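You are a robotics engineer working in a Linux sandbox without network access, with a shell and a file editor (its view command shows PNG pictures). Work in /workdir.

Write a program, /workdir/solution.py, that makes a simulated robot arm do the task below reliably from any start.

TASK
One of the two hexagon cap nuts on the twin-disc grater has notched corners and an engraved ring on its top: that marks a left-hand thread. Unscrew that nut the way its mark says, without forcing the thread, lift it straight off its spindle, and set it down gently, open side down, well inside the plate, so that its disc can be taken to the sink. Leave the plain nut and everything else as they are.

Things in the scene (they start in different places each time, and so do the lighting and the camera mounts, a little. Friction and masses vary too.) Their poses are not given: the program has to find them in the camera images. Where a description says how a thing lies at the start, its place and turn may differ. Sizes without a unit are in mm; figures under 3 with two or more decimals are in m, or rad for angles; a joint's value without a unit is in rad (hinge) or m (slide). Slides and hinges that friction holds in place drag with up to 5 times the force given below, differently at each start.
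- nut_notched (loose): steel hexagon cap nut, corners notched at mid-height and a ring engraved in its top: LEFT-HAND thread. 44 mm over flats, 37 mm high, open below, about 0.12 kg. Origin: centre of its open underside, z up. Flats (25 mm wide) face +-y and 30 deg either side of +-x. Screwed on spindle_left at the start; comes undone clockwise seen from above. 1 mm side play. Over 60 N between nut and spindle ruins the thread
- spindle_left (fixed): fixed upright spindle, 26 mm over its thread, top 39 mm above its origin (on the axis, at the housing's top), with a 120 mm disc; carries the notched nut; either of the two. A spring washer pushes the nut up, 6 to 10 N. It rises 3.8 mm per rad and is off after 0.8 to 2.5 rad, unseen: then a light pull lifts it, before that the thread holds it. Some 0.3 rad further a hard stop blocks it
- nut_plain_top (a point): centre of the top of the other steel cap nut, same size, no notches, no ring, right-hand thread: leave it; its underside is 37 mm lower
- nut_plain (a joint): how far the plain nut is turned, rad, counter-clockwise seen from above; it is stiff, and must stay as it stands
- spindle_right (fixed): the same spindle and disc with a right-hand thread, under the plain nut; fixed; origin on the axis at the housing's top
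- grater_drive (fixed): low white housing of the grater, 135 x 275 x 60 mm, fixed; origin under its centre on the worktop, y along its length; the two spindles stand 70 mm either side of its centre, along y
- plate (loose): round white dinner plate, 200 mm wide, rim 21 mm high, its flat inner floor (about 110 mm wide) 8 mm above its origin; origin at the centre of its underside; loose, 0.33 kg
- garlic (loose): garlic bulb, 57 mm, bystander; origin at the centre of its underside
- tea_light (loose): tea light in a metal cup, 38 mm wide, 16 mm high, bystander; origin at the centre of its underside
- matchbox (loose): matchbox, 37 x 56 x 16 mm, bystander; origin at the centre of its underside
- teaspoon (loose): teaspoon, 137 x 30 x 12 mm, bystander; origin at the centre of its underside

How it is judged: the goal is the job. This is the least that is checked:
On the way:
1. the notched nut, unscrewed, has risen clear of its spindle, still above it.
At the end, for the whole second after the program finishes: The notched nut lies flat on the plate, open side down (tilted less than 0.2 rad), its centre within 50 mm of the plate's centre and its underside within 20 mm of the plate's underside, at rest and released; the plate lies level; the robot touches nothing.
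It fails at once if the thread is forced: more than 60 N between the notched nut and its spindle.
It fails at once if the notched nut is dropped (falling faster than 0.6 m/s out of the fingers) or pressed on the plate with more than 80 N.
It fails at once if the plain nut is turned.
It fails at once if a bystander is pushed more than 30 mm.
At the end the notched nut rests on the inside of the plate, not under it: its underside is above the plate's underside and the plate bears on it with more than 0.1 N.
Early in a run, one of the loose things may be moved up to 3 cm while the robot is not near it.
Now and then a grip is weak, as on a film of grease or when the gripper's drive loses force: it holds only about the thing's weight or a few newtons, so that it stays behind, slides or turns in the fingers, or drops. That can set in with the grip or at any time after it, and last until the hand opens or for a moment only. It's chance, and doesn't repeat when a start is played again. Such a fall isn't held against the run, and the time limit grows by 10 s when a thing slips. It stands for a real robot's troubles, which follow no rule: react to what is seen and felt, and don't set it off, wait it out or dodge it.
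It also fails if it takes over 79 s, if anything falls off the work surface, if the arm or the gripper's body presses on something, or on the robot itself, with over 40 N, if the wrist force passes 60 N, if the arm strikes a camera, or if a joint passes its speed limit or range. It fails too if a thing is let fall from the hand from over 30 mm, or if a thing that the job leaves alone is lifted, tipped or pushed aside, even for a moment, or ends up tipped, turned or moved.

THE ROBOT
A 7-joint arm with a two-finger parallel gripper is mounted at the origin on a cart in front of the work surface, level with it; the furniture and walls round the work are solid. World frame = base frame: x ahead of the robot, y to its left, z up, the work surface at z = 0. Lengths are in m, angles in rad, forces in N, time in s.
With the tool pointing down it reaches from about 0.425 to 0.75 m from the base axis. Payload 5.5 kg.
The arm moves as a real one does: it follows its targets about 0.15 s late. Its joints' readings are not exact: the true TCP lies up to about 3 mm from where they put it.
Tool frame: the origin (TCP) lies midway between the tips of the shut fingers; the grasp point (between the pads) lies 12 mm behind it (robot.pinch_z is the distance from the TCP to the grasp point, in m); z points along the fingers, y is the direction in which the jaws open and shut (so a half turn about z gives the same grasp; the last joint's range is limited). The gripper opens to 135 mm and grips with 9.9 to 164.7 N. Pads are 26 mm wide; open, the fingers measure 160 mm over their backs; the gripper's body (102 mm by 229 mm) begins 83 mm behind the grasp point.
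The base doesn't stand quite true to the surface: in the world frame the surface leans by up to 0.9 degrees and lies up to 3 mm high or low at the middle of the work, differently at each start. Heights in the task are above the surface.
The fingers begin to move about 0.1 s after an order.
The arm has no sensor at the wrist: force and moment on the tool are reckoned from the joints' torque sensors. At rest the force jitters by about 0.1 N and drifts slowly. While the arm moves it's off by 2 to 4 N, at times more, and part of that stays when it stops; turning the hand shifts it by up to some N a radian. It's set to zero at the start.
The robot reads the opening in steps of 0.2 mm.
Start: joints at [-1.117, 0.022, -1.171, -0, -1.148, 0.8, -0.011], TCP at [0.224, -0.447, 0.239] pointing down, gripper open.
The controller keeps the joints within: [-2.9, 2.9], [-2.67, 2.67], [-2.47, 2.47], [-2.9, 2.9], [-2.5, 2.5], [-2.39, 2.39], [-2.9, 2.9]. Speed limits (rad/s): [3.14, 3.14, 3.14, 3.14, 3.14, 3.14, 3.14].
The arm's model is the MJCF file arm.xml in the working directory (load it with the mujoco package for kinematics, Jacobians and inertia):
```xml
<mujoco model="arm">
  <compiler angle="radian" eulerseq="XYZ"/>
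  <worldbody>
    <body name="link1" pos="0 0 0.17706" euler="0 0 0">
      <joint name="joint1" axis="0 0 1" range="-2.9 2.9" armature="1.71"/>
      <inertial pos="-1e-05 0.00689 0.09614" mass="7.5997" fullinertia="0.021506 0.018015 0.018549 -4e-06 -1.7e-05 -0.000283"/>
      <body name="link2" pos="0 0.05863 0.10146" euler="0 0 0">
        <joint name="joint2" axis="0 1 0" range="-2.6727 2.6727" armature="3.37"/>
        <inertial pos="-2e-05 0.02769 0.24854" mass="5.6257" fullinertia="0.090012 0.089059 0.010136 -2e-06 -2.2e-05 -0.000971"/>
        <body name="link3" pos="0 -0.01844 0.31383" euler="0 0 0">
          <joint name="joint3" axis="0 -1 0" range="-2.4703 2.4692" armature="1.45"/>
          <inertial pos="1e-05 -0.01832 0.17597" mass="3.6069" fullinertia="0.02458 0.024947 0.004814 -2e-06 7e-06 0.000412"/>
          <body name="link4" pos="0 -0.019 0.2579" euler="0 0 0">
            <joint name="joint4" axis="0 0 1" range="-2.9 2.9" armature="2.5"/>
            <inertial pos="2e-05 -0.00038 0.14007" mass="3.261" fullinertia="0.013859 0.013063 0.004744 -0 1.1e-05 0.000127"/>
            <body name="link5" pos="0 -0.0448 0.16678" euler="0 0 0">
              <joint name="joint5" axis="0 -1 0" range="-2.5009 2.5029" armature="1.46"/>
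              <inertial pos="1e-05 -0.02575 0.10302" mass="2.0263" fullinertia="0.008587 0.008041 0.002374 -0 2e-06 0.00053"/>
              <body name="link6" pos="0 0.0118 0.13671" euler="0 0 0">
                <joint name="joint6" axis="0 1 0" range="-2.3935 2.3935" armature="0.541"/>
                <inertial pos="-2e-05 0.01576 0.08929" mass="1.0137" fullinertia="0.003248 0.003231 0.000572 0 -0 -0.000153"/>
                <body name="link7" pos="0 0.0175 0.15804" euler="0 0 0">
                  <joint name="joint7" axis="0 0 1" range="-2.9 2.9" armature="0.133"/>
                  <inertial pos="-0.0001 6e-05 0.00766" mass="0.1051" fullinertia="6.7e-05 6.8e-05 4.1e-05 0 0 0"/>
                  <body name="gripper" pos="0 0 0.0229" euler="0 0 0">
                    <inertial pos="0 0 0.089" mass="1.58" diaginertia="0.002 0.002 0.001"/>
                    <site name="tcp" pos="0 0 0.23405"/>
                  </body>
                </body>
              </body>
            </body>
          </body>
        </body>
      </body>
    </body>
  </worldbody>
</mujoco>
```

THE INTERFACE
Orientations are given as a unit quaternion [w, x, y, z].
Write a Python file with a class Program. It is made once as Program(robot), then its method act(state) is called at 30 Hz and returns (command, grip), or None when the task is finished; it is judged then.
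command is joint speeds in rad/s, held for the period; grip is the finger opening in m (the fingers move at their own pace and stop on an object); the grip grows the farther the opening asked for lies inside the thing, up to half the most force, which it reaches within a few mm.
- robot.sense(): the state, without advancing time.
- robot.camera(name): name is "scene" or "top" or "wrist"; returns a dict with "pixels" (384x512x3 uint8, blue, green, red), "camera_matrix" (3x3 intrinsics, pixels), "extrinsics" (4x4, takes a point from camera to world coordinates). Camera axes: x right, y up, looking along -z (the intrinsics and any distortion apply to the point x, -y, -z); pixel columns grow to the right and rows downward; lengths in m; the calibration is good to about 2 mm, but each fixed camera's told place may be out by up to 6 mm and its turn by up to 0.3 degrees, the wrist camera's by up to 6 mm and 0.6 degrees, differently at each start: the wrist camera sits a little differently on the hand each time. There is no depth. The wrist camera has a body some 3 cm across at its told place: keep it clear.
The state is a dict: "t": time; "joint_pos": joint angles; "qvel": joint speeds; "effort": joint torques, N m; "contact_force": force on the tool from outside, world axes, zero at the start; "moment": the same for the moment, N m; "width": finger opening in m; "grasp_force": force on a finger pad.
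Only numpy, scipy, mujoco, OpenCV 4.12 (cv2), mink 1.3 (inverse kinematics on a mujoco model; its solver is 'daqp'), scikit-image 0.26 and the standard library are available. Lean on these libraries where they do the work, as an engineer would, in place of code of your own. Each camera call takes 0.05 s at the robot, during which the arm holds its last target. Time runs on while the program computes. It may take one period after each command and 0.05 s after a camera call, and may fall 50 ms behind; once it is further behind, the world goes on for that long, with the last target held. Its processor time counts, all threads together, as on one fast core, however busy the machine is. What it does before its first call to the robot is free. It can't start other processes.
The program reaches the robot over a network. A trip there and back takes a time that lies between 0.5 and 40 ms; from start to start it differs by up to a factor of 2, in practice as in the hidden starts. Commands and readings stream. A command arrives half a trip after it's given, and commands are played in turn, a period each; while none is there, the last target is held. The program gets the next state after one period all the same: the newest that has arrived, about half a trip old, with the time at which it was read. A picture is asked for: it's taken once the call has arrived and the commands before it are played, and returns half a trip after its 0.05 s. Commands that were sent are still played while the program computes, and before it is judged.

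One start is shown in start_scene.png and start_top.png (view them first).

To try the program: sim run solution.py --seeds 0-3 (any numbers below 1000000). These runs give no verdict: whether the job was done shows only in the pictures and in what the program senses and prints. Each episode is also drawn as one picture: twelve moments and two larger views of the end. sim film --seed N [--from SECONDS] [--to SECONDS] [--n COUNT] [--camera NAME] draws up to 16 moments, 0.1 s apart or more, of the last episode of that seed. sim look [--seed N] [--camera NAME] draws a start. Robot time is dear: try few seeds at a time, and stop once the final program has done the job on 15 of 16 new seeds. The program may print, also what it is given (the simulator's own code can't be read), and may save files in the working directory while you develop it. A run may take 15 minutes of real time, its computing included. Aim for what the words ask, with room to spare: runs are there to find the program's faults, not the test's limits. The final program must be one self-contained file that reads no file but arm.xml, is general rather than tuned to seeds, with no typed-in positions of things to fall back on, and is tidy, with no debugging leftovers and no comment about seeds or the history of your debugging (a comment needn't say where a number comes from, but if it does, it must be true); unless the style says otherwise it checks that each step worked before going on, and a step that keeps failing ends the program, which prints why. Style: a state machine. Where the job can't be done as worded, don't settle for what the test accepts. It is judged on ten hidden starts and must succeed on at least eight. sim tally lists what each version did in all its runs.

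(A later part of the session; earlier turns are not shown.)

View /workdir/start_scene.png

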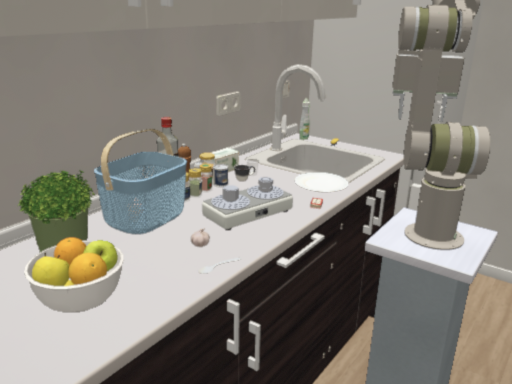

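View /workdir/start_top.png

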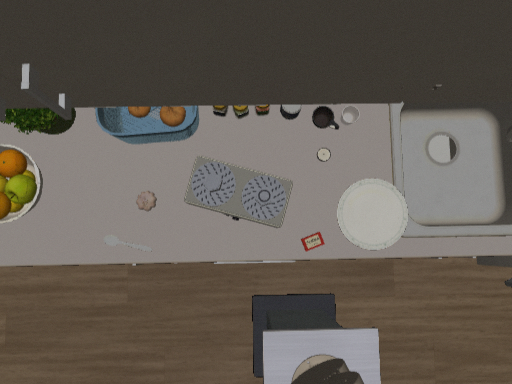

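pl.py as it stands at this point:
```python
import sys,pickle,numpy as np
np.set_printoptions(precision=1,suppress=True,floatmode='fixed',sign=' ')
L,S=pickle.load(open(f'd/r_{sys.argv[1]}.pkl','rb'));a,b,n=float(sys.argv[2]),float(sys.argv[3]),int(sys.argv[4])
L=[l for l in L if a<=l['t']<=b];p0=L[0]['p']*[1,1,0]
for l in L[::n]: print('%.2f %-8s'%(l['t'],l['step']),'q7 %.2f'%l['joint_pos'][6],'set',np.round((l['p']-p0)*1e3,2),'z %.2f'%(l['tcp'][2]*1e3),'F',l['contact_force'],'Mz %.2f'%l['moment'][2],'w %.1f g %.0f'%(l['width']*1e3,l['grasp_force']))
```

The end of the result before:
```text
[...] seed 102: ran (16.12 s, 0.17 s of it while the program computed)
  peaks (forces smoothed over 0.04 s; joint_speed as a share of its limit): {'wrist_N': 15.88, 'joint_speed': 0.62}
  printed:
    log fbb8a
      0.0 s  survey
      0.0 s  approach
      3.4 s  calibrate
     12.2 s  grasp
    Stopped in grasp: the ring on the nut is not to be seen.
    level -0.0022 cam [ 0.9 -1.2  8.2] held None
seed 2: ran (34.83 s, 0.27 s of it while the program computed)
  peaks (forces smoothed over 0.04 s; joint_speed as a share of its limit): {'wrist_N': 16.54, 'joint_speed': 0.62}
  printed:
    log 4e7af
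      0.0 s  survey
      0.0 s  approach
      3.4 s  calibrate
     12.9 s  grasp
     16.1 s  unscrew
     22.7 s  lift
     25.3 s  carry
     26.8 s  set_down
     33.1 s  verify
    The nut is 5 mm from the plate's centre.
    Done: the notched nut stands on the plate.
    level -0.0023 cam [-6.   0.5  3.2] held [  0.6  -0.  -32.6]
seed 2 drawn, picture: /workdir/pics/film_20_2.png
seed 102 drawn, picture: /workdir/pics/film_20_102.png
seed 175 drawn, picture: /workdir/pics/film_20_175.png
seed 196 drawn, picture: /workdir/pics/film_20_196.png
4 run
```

```bash
cd /workdir; cat > k9.py <<'E'
import pickle,numpy as np,sys,cv2
L,S=pickle.load(open(f'd/r_{sys.argv[1]}.pkl','rb'))
W=[s for s in S if s['name']=='wrist'][-int(sys.argv[2]):]
ims=[cv2.putText(cv2.resize(s['pixels'][160:310,180:340],None,fx=2.4,fy=2.4,interpolation=cv2.INTER_CUBIC),'%.1f'%s['t'],(5,20),0,.6,(0,255,255)) for s in W]
while len(ims)%4: ims.append(ims[0]*0)
cv2.imwrite('m.png',np.vstack([np.hstack(ims[i:i+4]) for i in range(0,len(ims),4)]))
E
python k9.py fbb8a 8; python pl.py fbb8a 12 16 6; python pl.py dc1f7 15 27 6;  python pl.py c8a27 14 32 9
```

View /workdir/m.png

```text
12.03 calibrate q7 -1.90 set [  0.0   0.0  87.2] z 87.79 F [ 0.9  0.2 -0.4] Mz 0.02 w 82.1 g 0
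12.37 grasp    q7 -1.91 set [  0.0   0.0  87.2] z 87.78 F [ 0.7 -0.3 -0.5] Mz 0.01 w 82.1 g 0
12.63 grasp    q7 -1.91 set [  0.0   0.0  87.2] z 87.78 F [ 0.6 -0.2 -0.4] Mz 0.00 w 82.1 g 0
12.83 grasp    q7 -1.91 set [  0.0   0.0  87.2] z 87.78 F [ 0.6 -0.2 -0.4] Mz -0.00 w 82.1 g 0
13.03 grasp    q7 -1.86 set [  0.6   1.0  87.2] z 87.78 F [ 1.0  0.3  0.1] Mz 0.04 w 82.1 g 0
13.23 grasp    q7 -1.58 set [  0.8   1.2  86.5] z 88.02 F [-0.7  1.2  0.3] Mz -0.03 w 82.1 g 0
13.43 grasp    q7 -1.48 set [  0.8   1.2  69.5] z 89.22 F [ 2.1  1.3  1.7] Mz 0.04 w 66.5 g 0
13.63 grasp    q7 -1.47 set [  0.8   1.2  65.8] z 75.79 F [-0.9  1.7 -0.1] Mz 0.01 w 58.2 g 0
13.83 grasp    q7 -1.47 set [  0.8   1.2  74.5] z 69.24 F [-0.9  1.1  0.3] Mz 0.01 w 58.0 g 0
14.03 grasp    q7 -1.47 set [  0.8   1.2  74.5] z 71.51 F [-0.3  0.8  0.4] Mz 0.01 w 58.0 g 0
14.30 grasp    q7 -1.47 set [  0.8   1.2  74.5] z 74.12 F [-0.4  1.1 -0.4] Mz 0.02 w 58.0 g 0
14.57 grasp    q7 -1.47 set [  0.8   1.2  74.5] z 74.64 F [-0.1  1.0 -0.3] Mz 0.01 w 58.0 g 0
15.00 grasp    q7 -1.08 set [  0.0   0.0  88.5] z 93.77 F [-3.0  4.9 -4.2] Mz -0.43 w 82.1 g 0
15.20 grasp    q7 -1.03 set [  0.0   0.0  71.5] z 90.42 F [-2.5  3.5 -3.5] Mz -0.27 w 66.5 g 0
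15.40 grasp    q7 -1.03 set [  0.0   0.0  67.9] z 77.94 F [-1.8  3.8 -2.8] Mz -0.32 w 58.2 g 0
15.60 grasp    q7 -1.03 set [  0.0   0.0  74.2] z 71.53 F [-1.6  3.8 -1.6] Mz -0.34 w 58.0 g 0
15.80 grasp    q7 -1.03 set [  0.0   0.0  74.2] z 70.84 F [-1.0  3.9 -1.9] Mz -0.38 w 58.0 g 0
16.00 grasp    q7 -1.03 set [ 0.0 -0.0 74.3] z 72.94 F [-0.8  3.5 -1.3] Mz -0.33 w 58.0 g 0
16.27 grasp    q7 -1.03 set [ 0.2 -0.5 77.2] z 74.22 F [-0.8  4.0 -2.0] Mz -0.37 w 58.0 g 0
16.47 grasp    q7 -1.03 set [ 0.2 -0.5 77.2] z 75.55 F [-0.9  3.6 -1.4] Mz -0.35 w 58.0 g 0
16.67 grasp    q7 -1.03 set [ 0.2 -0.5 77.2] z 75.80 F [-2.2  3.7 -1.6] Mz -0.39 w 53.7 g 0
16.87 grasp    q7 -1.03 set [ 0.2 -0.5 77.2] z 77.23 F [-5.1  5.1 -1.4] Mz -0.41 w 44.1 g 2
17.07 grasp    q7 -1.03 set [ 0.2 -0.5 77.2] z 77.42 F [ 1.0  4.6 -6.7] Mz -0.36 w 43.7 g 82
17.27 grasp    q7 -1.03 set [ 0.2 -0.5 77.2] z 77.50 F [-0.6  9.0 -9.0] Mz -0.40 w 43.7 g 82
17.53 unscrew  q7 -1.02 set [ 0.2 -0.5 77.6] z 77.59 F [ -0.5   5.9 -11.4] Mz -0.33 w 43.7 g 82
17.73 unscrew  q7 -0.96 set [ 0.2 -0.5 77.9] z 77.77 F [ -0.4   4.7 -11.7] Mz -0.33 w 43.7 g 82
17.93 unscrew  q7 -0.89 set [ 0.2 -0.5 78.2] z 77.94 F [-1.9  4.5 -9.9] Mz -0.26 w 43.7 g 82
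18.13 unscrew  q7 -0.82 set [ 0.2 -0.5 78.6] z 78.22 F [ -3.2   4.5 -11.2] Mz -0.26 w 43.7 g 82
18.33 unscrew  q7 -0.76 set [ 0.2 -0.5 78.9] z 78.55 F [ -3.4   4.6 -13.8] Mz -0.19 w 43.7 g 82
18.53 unscrew  q7 -0.68 set [ 0.2 -0.5 79.3] z 78.84 F [ -2.9   4.2 -12.2] Mz -0.17 w 43.7 g 82
18.73 unscrew  q7 -0.59 set [ 0.2 -0.5 79.6] z 79.09 F [ -2.2   3.6 -11.9] Mz -0.15 w 43.7 g 82
18.93 unscrew  q7 -0.51 set [ 0.2 -0.5 79.9] z 79.38 F [ -0.3   5.0 -11.9] Mz -0.38 w 43.7 g 82
19.13 unscrew  q7 -0.43 set [ 0.2 -0.5 80.3] z 79.74 F [ -0.5   4.3 -15.2] Mz -0.24 w 43.7 g 82
19.33 unscrew  q7 -0.34 set [ 0.2 -0.5 80.6] z 80.09 F [ -1.1   3.6 -13.7] Mz -0.13 w 43.7 g 82
19.53 unscrew  q7 -0.24 set [ 0.2 -0.5 80.9] z 80.45 F [  0.0   4.4 -13.4] Mz -0.26 w 43.7 g 82
19.73 unscrew  q7 -0.14 set [ 0.2 -0.5 81.3] z 80.83 F [  0.7   2.8 -11.6] Mz -0.25 w 43.7 g 82
19.93 unscrew  q7 -0.06 set [ 0.2 -0.5 81.6] z 81.13 F [  0.9   3.7 -10.6] Mz -0.28 w 43.7 g 82
20.13 unscrew  q7 0.01 set [ 0.2 -0.5 81.9] z 81.36 F [  1.7   3.8 -11.1] Mz -0.29 w 43.7 g 82
20.33 unscrew  q7 0.08 set [ 0.2 -0.5 82.3] z 81.79 F [  3.2   2.7 -14.8] Mz -0.28 w 43.7 g 82
20.53 unscrew  q7 0.18 set [ 0.2 -0.5 82.6] z 82.07 F [  0.8   2.4 -11.3] Mz -0.12 w 43.7 g 82
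20.73 unscrew  q7 0.27 set [ 0.2 -0.5 82.9] z 82.66 F [  1.1   3.7 -10.1] Mz -0.21 w 43.7 g 82
20.93 unscrew  q7 0.34 set [ 0.2 -0.5 83.3] z 84.48 F [-2.9  2.3 -1.4] Mz -0.16 w 43.7 g 82
21.13 unscrew  q7 0.36 set [ 0.2 -0.5 83.6] z 84.60 F [ 0.1  2.4 -0.9] Mz -0.25 w 43.7 g 82
21.33 unscrew  q7 0.36 set [ 0.2 -0.5 84.0] z 84.68 F [ 1.4  2.4 -1.5] Mz -0.25 w 43.7 g 82
21.53 unscrew  q7 0.36 set [ 0.2 -0.5 84.3] z 84.83 F [ 2.3  2.7 -1.5] Mz -0.26 w 43.7 g 82
21.73 unscrew  q7 0.36 set [ 0.2 -0.5 84.6] z 85.00 F [ 2.9  2.5 -1.3] Mz -0.27 w 43.7 g 82
21.93 unscrew  q7 0.36 set [ 0.2 -0.5 85.0] z 85.17 F [ 3.7  2.6 -1.1] Mz -0.30 w 43.7 g 82
22.13 unscrew  q7 0.36 set [ 0.2 -0.5 85.3] z 85.60 F [ 3.2  3.0 -1.3] Mz -0.28 w 43.7 g 82
22.33 unscrew  q7 0.36 set [ 0.2 -0.5 85.7] z 85.97 F [ 4.1  3.5 -1.6] Mz -0.25 w 43.7 g 82
22.53 unscrew  q7 0.36 set [ 0.2 -0.5 86.0] z 86.38 F [ 2.7  3.4 -2.4] Mz -0.22 w 43.7 g 82
22.73 unscrew  q7 0.36 set [ 0.2 -0.5 86.3] z 86.56 F [ 2.9  3.4 -2.7] Mz -0.27 w 43.7 g 82
22.93 unscrew  q7 0.36 set [ 0.2 -0.5 86.7] z 86.66 F [ 2.4  3.5 -2.9] Mz -0.32 w 43.7 g 82
23.13 unscrew  q7 0.36 set [ 0.2 -0.5 87.0] z 86.87 F [ 3.2  3.9 -4.5] Mz -0.34 w 43.7 g 82
23.33 unscrew  q7 0.36 set [ 0.2 -0.5 87.1] z 87.55 F [ 2.9  4.0 -3.9] Mz -0.36 w 43.7 g 82
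23.59 lift     q7 0.36 set [ 0.2 -0.5 87.6] z 87.91 F [ 0.6  4.8 -4.2] Mz -0.30 w 43.7 g 82
23.79 lift     q7 0.36 set [ 0.2 -0.5 89.3] z 88.28 F [ 0.7  4.4 -4.5] Mz -0.27 w 43.7 g 82
23.99 lift     q7 0.36 set [ 0.2 -0.5 92.2] z 89.89 F [ 0.3  4.4 -5.4] Mz -0.23 w 43.7 g 82
24.19 lift     q7 0.36 set [ 0.2 -0.5 96.2] z 93.11 F [ 1.1  4.3 -4.8] Mz -0.27 w 43.7 g 82
24.39 lift     q7 0.36 set [  0.2  -0.5 100.6] z 97.42 F [ 3.3  3.9 -4.7] Mz -0.27 w 43.7 g 82
24.59 lift     q7 0.36 set [  0.2  -0.5 105.0] z 101.59 F [ 3.0  3.7 -5.3] Mz -0.26 w 43.7 g 82
24.79 lift     q7 0.36 set [  0.2  -0.5 109.4] z 105.90 F [ 3.0  2.5 -6.1] Mz -0.26 w 43.7 g 82
24.99 lift     q7 0.36 set [  0.2  -0.5 113.8] z 110.27 F [ 1.6  1.4 -5.2] Mz -0.15 w 43.7 g 82
25.19 lift     q7 0.36 set [  0.2  -0.5 115.3] z 114.55 F [ 1.4  1.5 -5.4] Mz -0.11 w 43.7 g 82
25.46 lift     q7 0.36 set [  0.2  -0.5 115.3] z 115.88 F [ 1.3  1.2 -6.0] Mz -0.11 w 43.7 g 82
25.66 lift     q7 0.36 set [  0.2  -0.5 115.3] z 119.21 F [ 1.0  1.9 -5.3] Mz -0.02 w 43.7 g 82
25.86 lift     q7 0.36 set [  0.2  -0.5 115.3] z 118.69 F [ 1.4  2.2 -5.8] Mz -0.09 w 43.7 g 82
26.06 lift     q7 0.36 set [  0.2  -0.5 115.3] z 119.01 F [ 1.7  3.4 -4.5] Mz -0.14 w 43.7 g 82
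26.26 lift     q7 0.36 set [  0.2  -0.5 115.3] z 119.29 F [ 1.2  2.4 -4.0] Mz -0.14 w 43.7 g 82
26.46 lift     q7 0.36 set [  0.2  -0.5 127.9] z 118.22 F [ 1.5  1.9 -4.0] Mz -0.15 w 43.7 g 82
26.66 lift     q7 0.36 set [  0.2  -0.5 144.7] z 126.72 F [ 1.8  1.3 -6.2] Mz -0.23 w 43.7 g 82
26.86 carry    q7 0.36 set [ -1.4  -4.2 144.8] z 142.83 F [ 1.8  0.6 -3.6] Mz -0.15 w 43.7 g 82
14.01 grasp    q7 -1.30 set [  0.0   0.0  89.5] z 92.00 F [-0.6  3.1  0.8] Mz -0.38 w 58.2 g 0
14.38 grasp    q7 -1.30 set [-0.6 -0.1 90.5] z 90.39 F [-0.3  3.3  1.2] Mz -0.39 w 58.0 g 0
14.68 grasp    q7 -1.30 set [-0.6 -0.1 90.5] z 91.39 F [-1.2  3.1  1.8] Mz -0.40 w 58.0 g 0
14.97 grasp    q7 -1.30 set [-0.6 -0.1 90.5] z 91.37 F [ 0.9  3.2  2.0] Mz -0.39 w 44.1 g 1
15.28 grasp    q7 -1.30 set [-0.6 -0.1 90.5] z 91.38 F [-2.7  4.4  2.1] Mz -0.44 w 43.5 g 82
15.64 unscrew  q7 -1.30 set [-0.6 -0.1 90.9] z 91.38 F [-2.6  4.5  2.1] Mz -0.45 w 43.5 g 82
15.94 unscrew  q7 -1.30 set [-0.6 -0.1 91.4] z 91.23 F [ 0.5  4.9  4.7] Mz -0.45 w 43.5 g 82
16.24 unscrew  q7 -1.30 set [-0.6 -0.1 91.9] z 91.50 F [ 1.1  6.2  0.8] Mz -0.49 w 43.5 g 82
16.54 unscrew  q7 -1.30 set [-0.6 -0.1 92.4] z 91.49 F [ 1.0  6.2  1.6] Mz -0.47 w 43.5 g 82
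16.84 unscrew  q7 -1.30 set [-0.6 -0.1 92.9] z 91.73 F [-1.5  4.6 -1.2] Mz -0.45 w 43.5 g 82
17.14 unscrew  q7 -1.28 set [-0.6 -0.1 93.4] z 92.27 F [-4.5  3.6 -9.8] Mz -0.43 w 43.5 g 82
17.44 unscrew  q7 -1.17 set [-0.6 -0.1 93.9] z 92.71 F [ -3.7   4.5 -12.5] Mz -0.42 w 43.5 g 82
17.74 unscrew  q7 -1.00 set [-0.6 -0.1 94.4] z 93.16 F [ -5.0   3.6 -12.3] Mz -0.16 w 43.5 g 82
18.04 unscrew  q7 -0.84 set [-0.6 -0.1 94.8] z 93.60 F [ -0.7   2.6 -12.2] Mz -0.19 w 43.5 g 82
18.34 unscrew  q7 -0.68 set [-0.6 -0.1 95.4] z 94.02 F [-0.0  3.1 -9.7] Mz -0.22 w 43.5 g 82
18.64 unscrew  q7 -0.54 set [-0.6 -0.1 95.9] z 94.45 F [ 2.9  3.8 -8.6] Mz -0.33 w 43.5 g 82
18.94 unscrew  q7 -0.40 set [-0.6 -0.1 96.3] z 94.98 F [  1.3   5.0 -13.1] Mz -0.36 w 43.5 g 82
19.24 unscrew  q7 -0.25 set [-0.6 -0.1 96.8] z 98.13 F [ 3.0  3.2  0.7] Mz -0.51 w 43.5 g 82
19.54 unscrew  q7 -0.23 set [-0.6 -0.1 97.3] z 98.11 F [ 3.9  3.5  1.7] Mz -0.50 w 43.5 g 82
19.84 unscrew  q7 -0.23 set [-0.6 -0.1 97.8] z 98.17 F [ 5.9  5.0  2.1] Mz -0.55 w 43.5 g 82
20.14 unscrew  q7 -0.23 set [-0.6 -0.1 98.3] z 98.65 F [ 4.9  4.4  1.4] Mz -0.54 w 43.5 g 82
20.44 unscrew  q7 -0.23 set [-0.6 -0.1 98.9] z 98.90 F [ 5.0  4.3  1.5] Mz -0.54 w 43.5 g 82
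20.74 unscrew  q7 -0.23 set [-0.6 -0.1 99.4] z 99.64 F [ 4.1  3.4  0.8] Mz -0.50 w 43.5 g 82
21.04 unscrew  q7 -0.23 set [-0.6 -0.1 99.4] z 100.13 F [ 2.9  2.4  1.1] Mz -0.49 w 43.5 g 82
21.41 let_go   q7 -0.23 set [-0.6 -0.1 95.5] z 100.22 F [ 2.2  2.9  0.5] Mz -0.49 w 43.5 g 82
21.71 let_go   q7 -0.23 set [-0.6 -0.1 95.5] z 99.45 F [ 2.7  3.9  2.0] Mz -0.57 w 65.5 g 0
22.01 grasp    q7 -0.23 set [-0.6 -0.1 95.5] z 98.05 F [ 2.8  4.0  2.1] Mz -0.58 w 66.0 g 0
22.38 grasp    q7 -0.23 set [-0.6 -0.1 95.5] z 97.07 F [ 3.0  4.0  2.4] Mz -0.60 w 66.0 g 0
22.68 grasp    q7 -0.17 set [-0.3  0.0 95.5] z 96.13 F [ 3.5  4.3  3.3] Mz -0.65 w 66.0 g 0
22.98 grasp    q7 0.27 set [  0.3   0.3  95.5] z 95.06 F [ 3.2  4.0  1.7] Mz -0.51 w 66.0 g 0
23.27 grasp    q7 0.73 set [  0.5   0.4  95.5] z 93.95 F [ 3.4  2.7  3.1] Mz -0.38 w 66.0 g 0
23.57 grasp    q7 0.81 set [  0.5   0.4  72.0] z 91.98 F [ 4.3  1.3  3.7] Mz -0.45 w 58.5 g 0
23.88 grasp    q7 0.81 set [  0.5   0.4  74.6] z 69.33 F [ 3.8  1.6  3.2] Mz -0.41 w 58.0 g 0
24.18 grasp    q7 0.81 set [  0.5   0.4  85.3] z 74.95 F [ 3.8  1.2  2.5] Mz -0.45 w 58.0 g 0
24.54 grasp    q7 0.81 set [  0.5   0.4  86.4] z 84.86 F [ 2.9  2.1  3.4] Mz -0.28 w 58.0 g 0
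24.84 grasp    q7 0.81 set [  0.6   0.3  88.3] z 88.43 F [ 2.5  1.8  3.3] Mz -0.25 w 58.0 g 0
25.14 grasp    q7 0.81 set [  0.6   0.3  88.3] z 88.90 F [ 2.5  1.8  3.3] Mz -0.27 w 48.2 g 0
25.44 grasp    q7 0.81 set [  0.6   0.3  88.3] z 88.90 F [ 2.4  1.7  3.4] Mz -0.25 w 43.7 g 82
25.81 unscrew  q7 0.81 set [  0.6   0.3  88.4] z 88.89 F [ 2.3  1.3  3.4] Mz -0.27 w 43.8 g 50
26.11 unscrew  q7 0.81 set [  0.6   0.3  88.9] z 88.93 F [ 2.6  1.5  2.9] Mz -0.27 w 43.8 g 50
26.41 unscrew  q7 0.81 set [  0.6   0.3  89.4] z 89.43 F [ 2.3  1.1  3.0] Mz -0.27 w 43.8 g 50
26.71 unscrew  q7 0.81 set [  0.6   0.3  89.9] z 90.29 F [ 1.2  0.4  1.7] Mz -0.19 w 43.8 g 50
27.01 unscrew  q7 0.81 set [  0.6   0.3  90.4] z 90.86 F [ 2.1  0.9  1.5] Mz -0.21 w 43.8 g 50
27.31 unscrew  q7 0.81 set [  0.6   0.3  91.0] z 91.09 F [ 2.0  1.1  1.1] Mz -0.21 w 43.8 g 50
27.61 unscrew  q7 0.81 set [  0.6   0.3  91.5] z 91.77 F [ 1.9  1.4  1.5] Mz -0.19 w 43.8 g 50
27.91 unscrew  q7 0.81 set [  0.6   0.3  92.0] z 92.67 F [ 1.6  1.8  0.8] Mz -0.15 w 43.8 g 50
28.21 unscrew  q7 0.81 set [  0.6   0.3  92.5] z 92.86 F [ 1.5  1.7  0.6] Mz -0.12 w 43.8 g 50
28.51 unscrew  q7 0.81 set [  0.6   0.3  93.0] z 93.12 F [ 1.5  1.8  0.7] Mz -0.15 w 43.8 g 50
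28.81 unscrew  q7 0.81 set [  0.6   0.3  93.3] z 93.92 F [ 1.6  2.1  1.3] Mz -0.14 w 43.8 g 50
29.18 lift     q7 0.81 set [  0.6   0.3  94.0] z 94.57 F [ 1.6  2.3  0.7] Mz -0.14 w 43.8 g 50
29.48 lift     q7 0.81 set [  0.6   0.3  97.3] z 95.37 F [ 2.0  2.4  0.6] Mz -0.18 w 43.8 g 50
29.77 lift     q7 0.81 set [   0.6    0.3  103.2] z 100.04 F [ 1.7  2.1 -0.7] Mz -0.17 w 43.8 g 50
30.07 lift     q7 0.81 set [   0.6    0.3  109.8] z 106.31 F [ 1.6  1.8  0.8] Mz -0.15 w 43.8 g 50
30.38 lift     q7 0.81 set [   0.6    0.3  115.7] z 112.87 F [ 2.6  2.2  0.2] Mz -0.26 w 43.8 g 50
30.74 lift     q7 0.81 set [   0.6    0.3  115.7] z 116.30 F [ 2.7  2.8  0.1] Mz -0.25 w 43.8 g 50
31.04 lift     q7 0.81 set [   0.6    0.3  115.7] z 119.52 F [ 2.5  1.8  0.8] Mz -0.25 w 43.8 g 50
31.34 lift     q7 0.81 set [   0.6    0.3  115.7] z 119.98 F [ 1.2  1.6 -1.4] Mz -0.14 w 43.8 g 50
31.64 lift     q7 0.81 set [   0.6    0.3  132.5] z 119.64 F [ 0.8  0.7 -2.5] Mz -0.15 w 43.8 g 50
31.94 carry    q7 0.81 set [  0.5  -0.3 145.0] z 139.93 F [ 0.4  3.0  0.1] Mz 0.02 w 43.8 g 50
```

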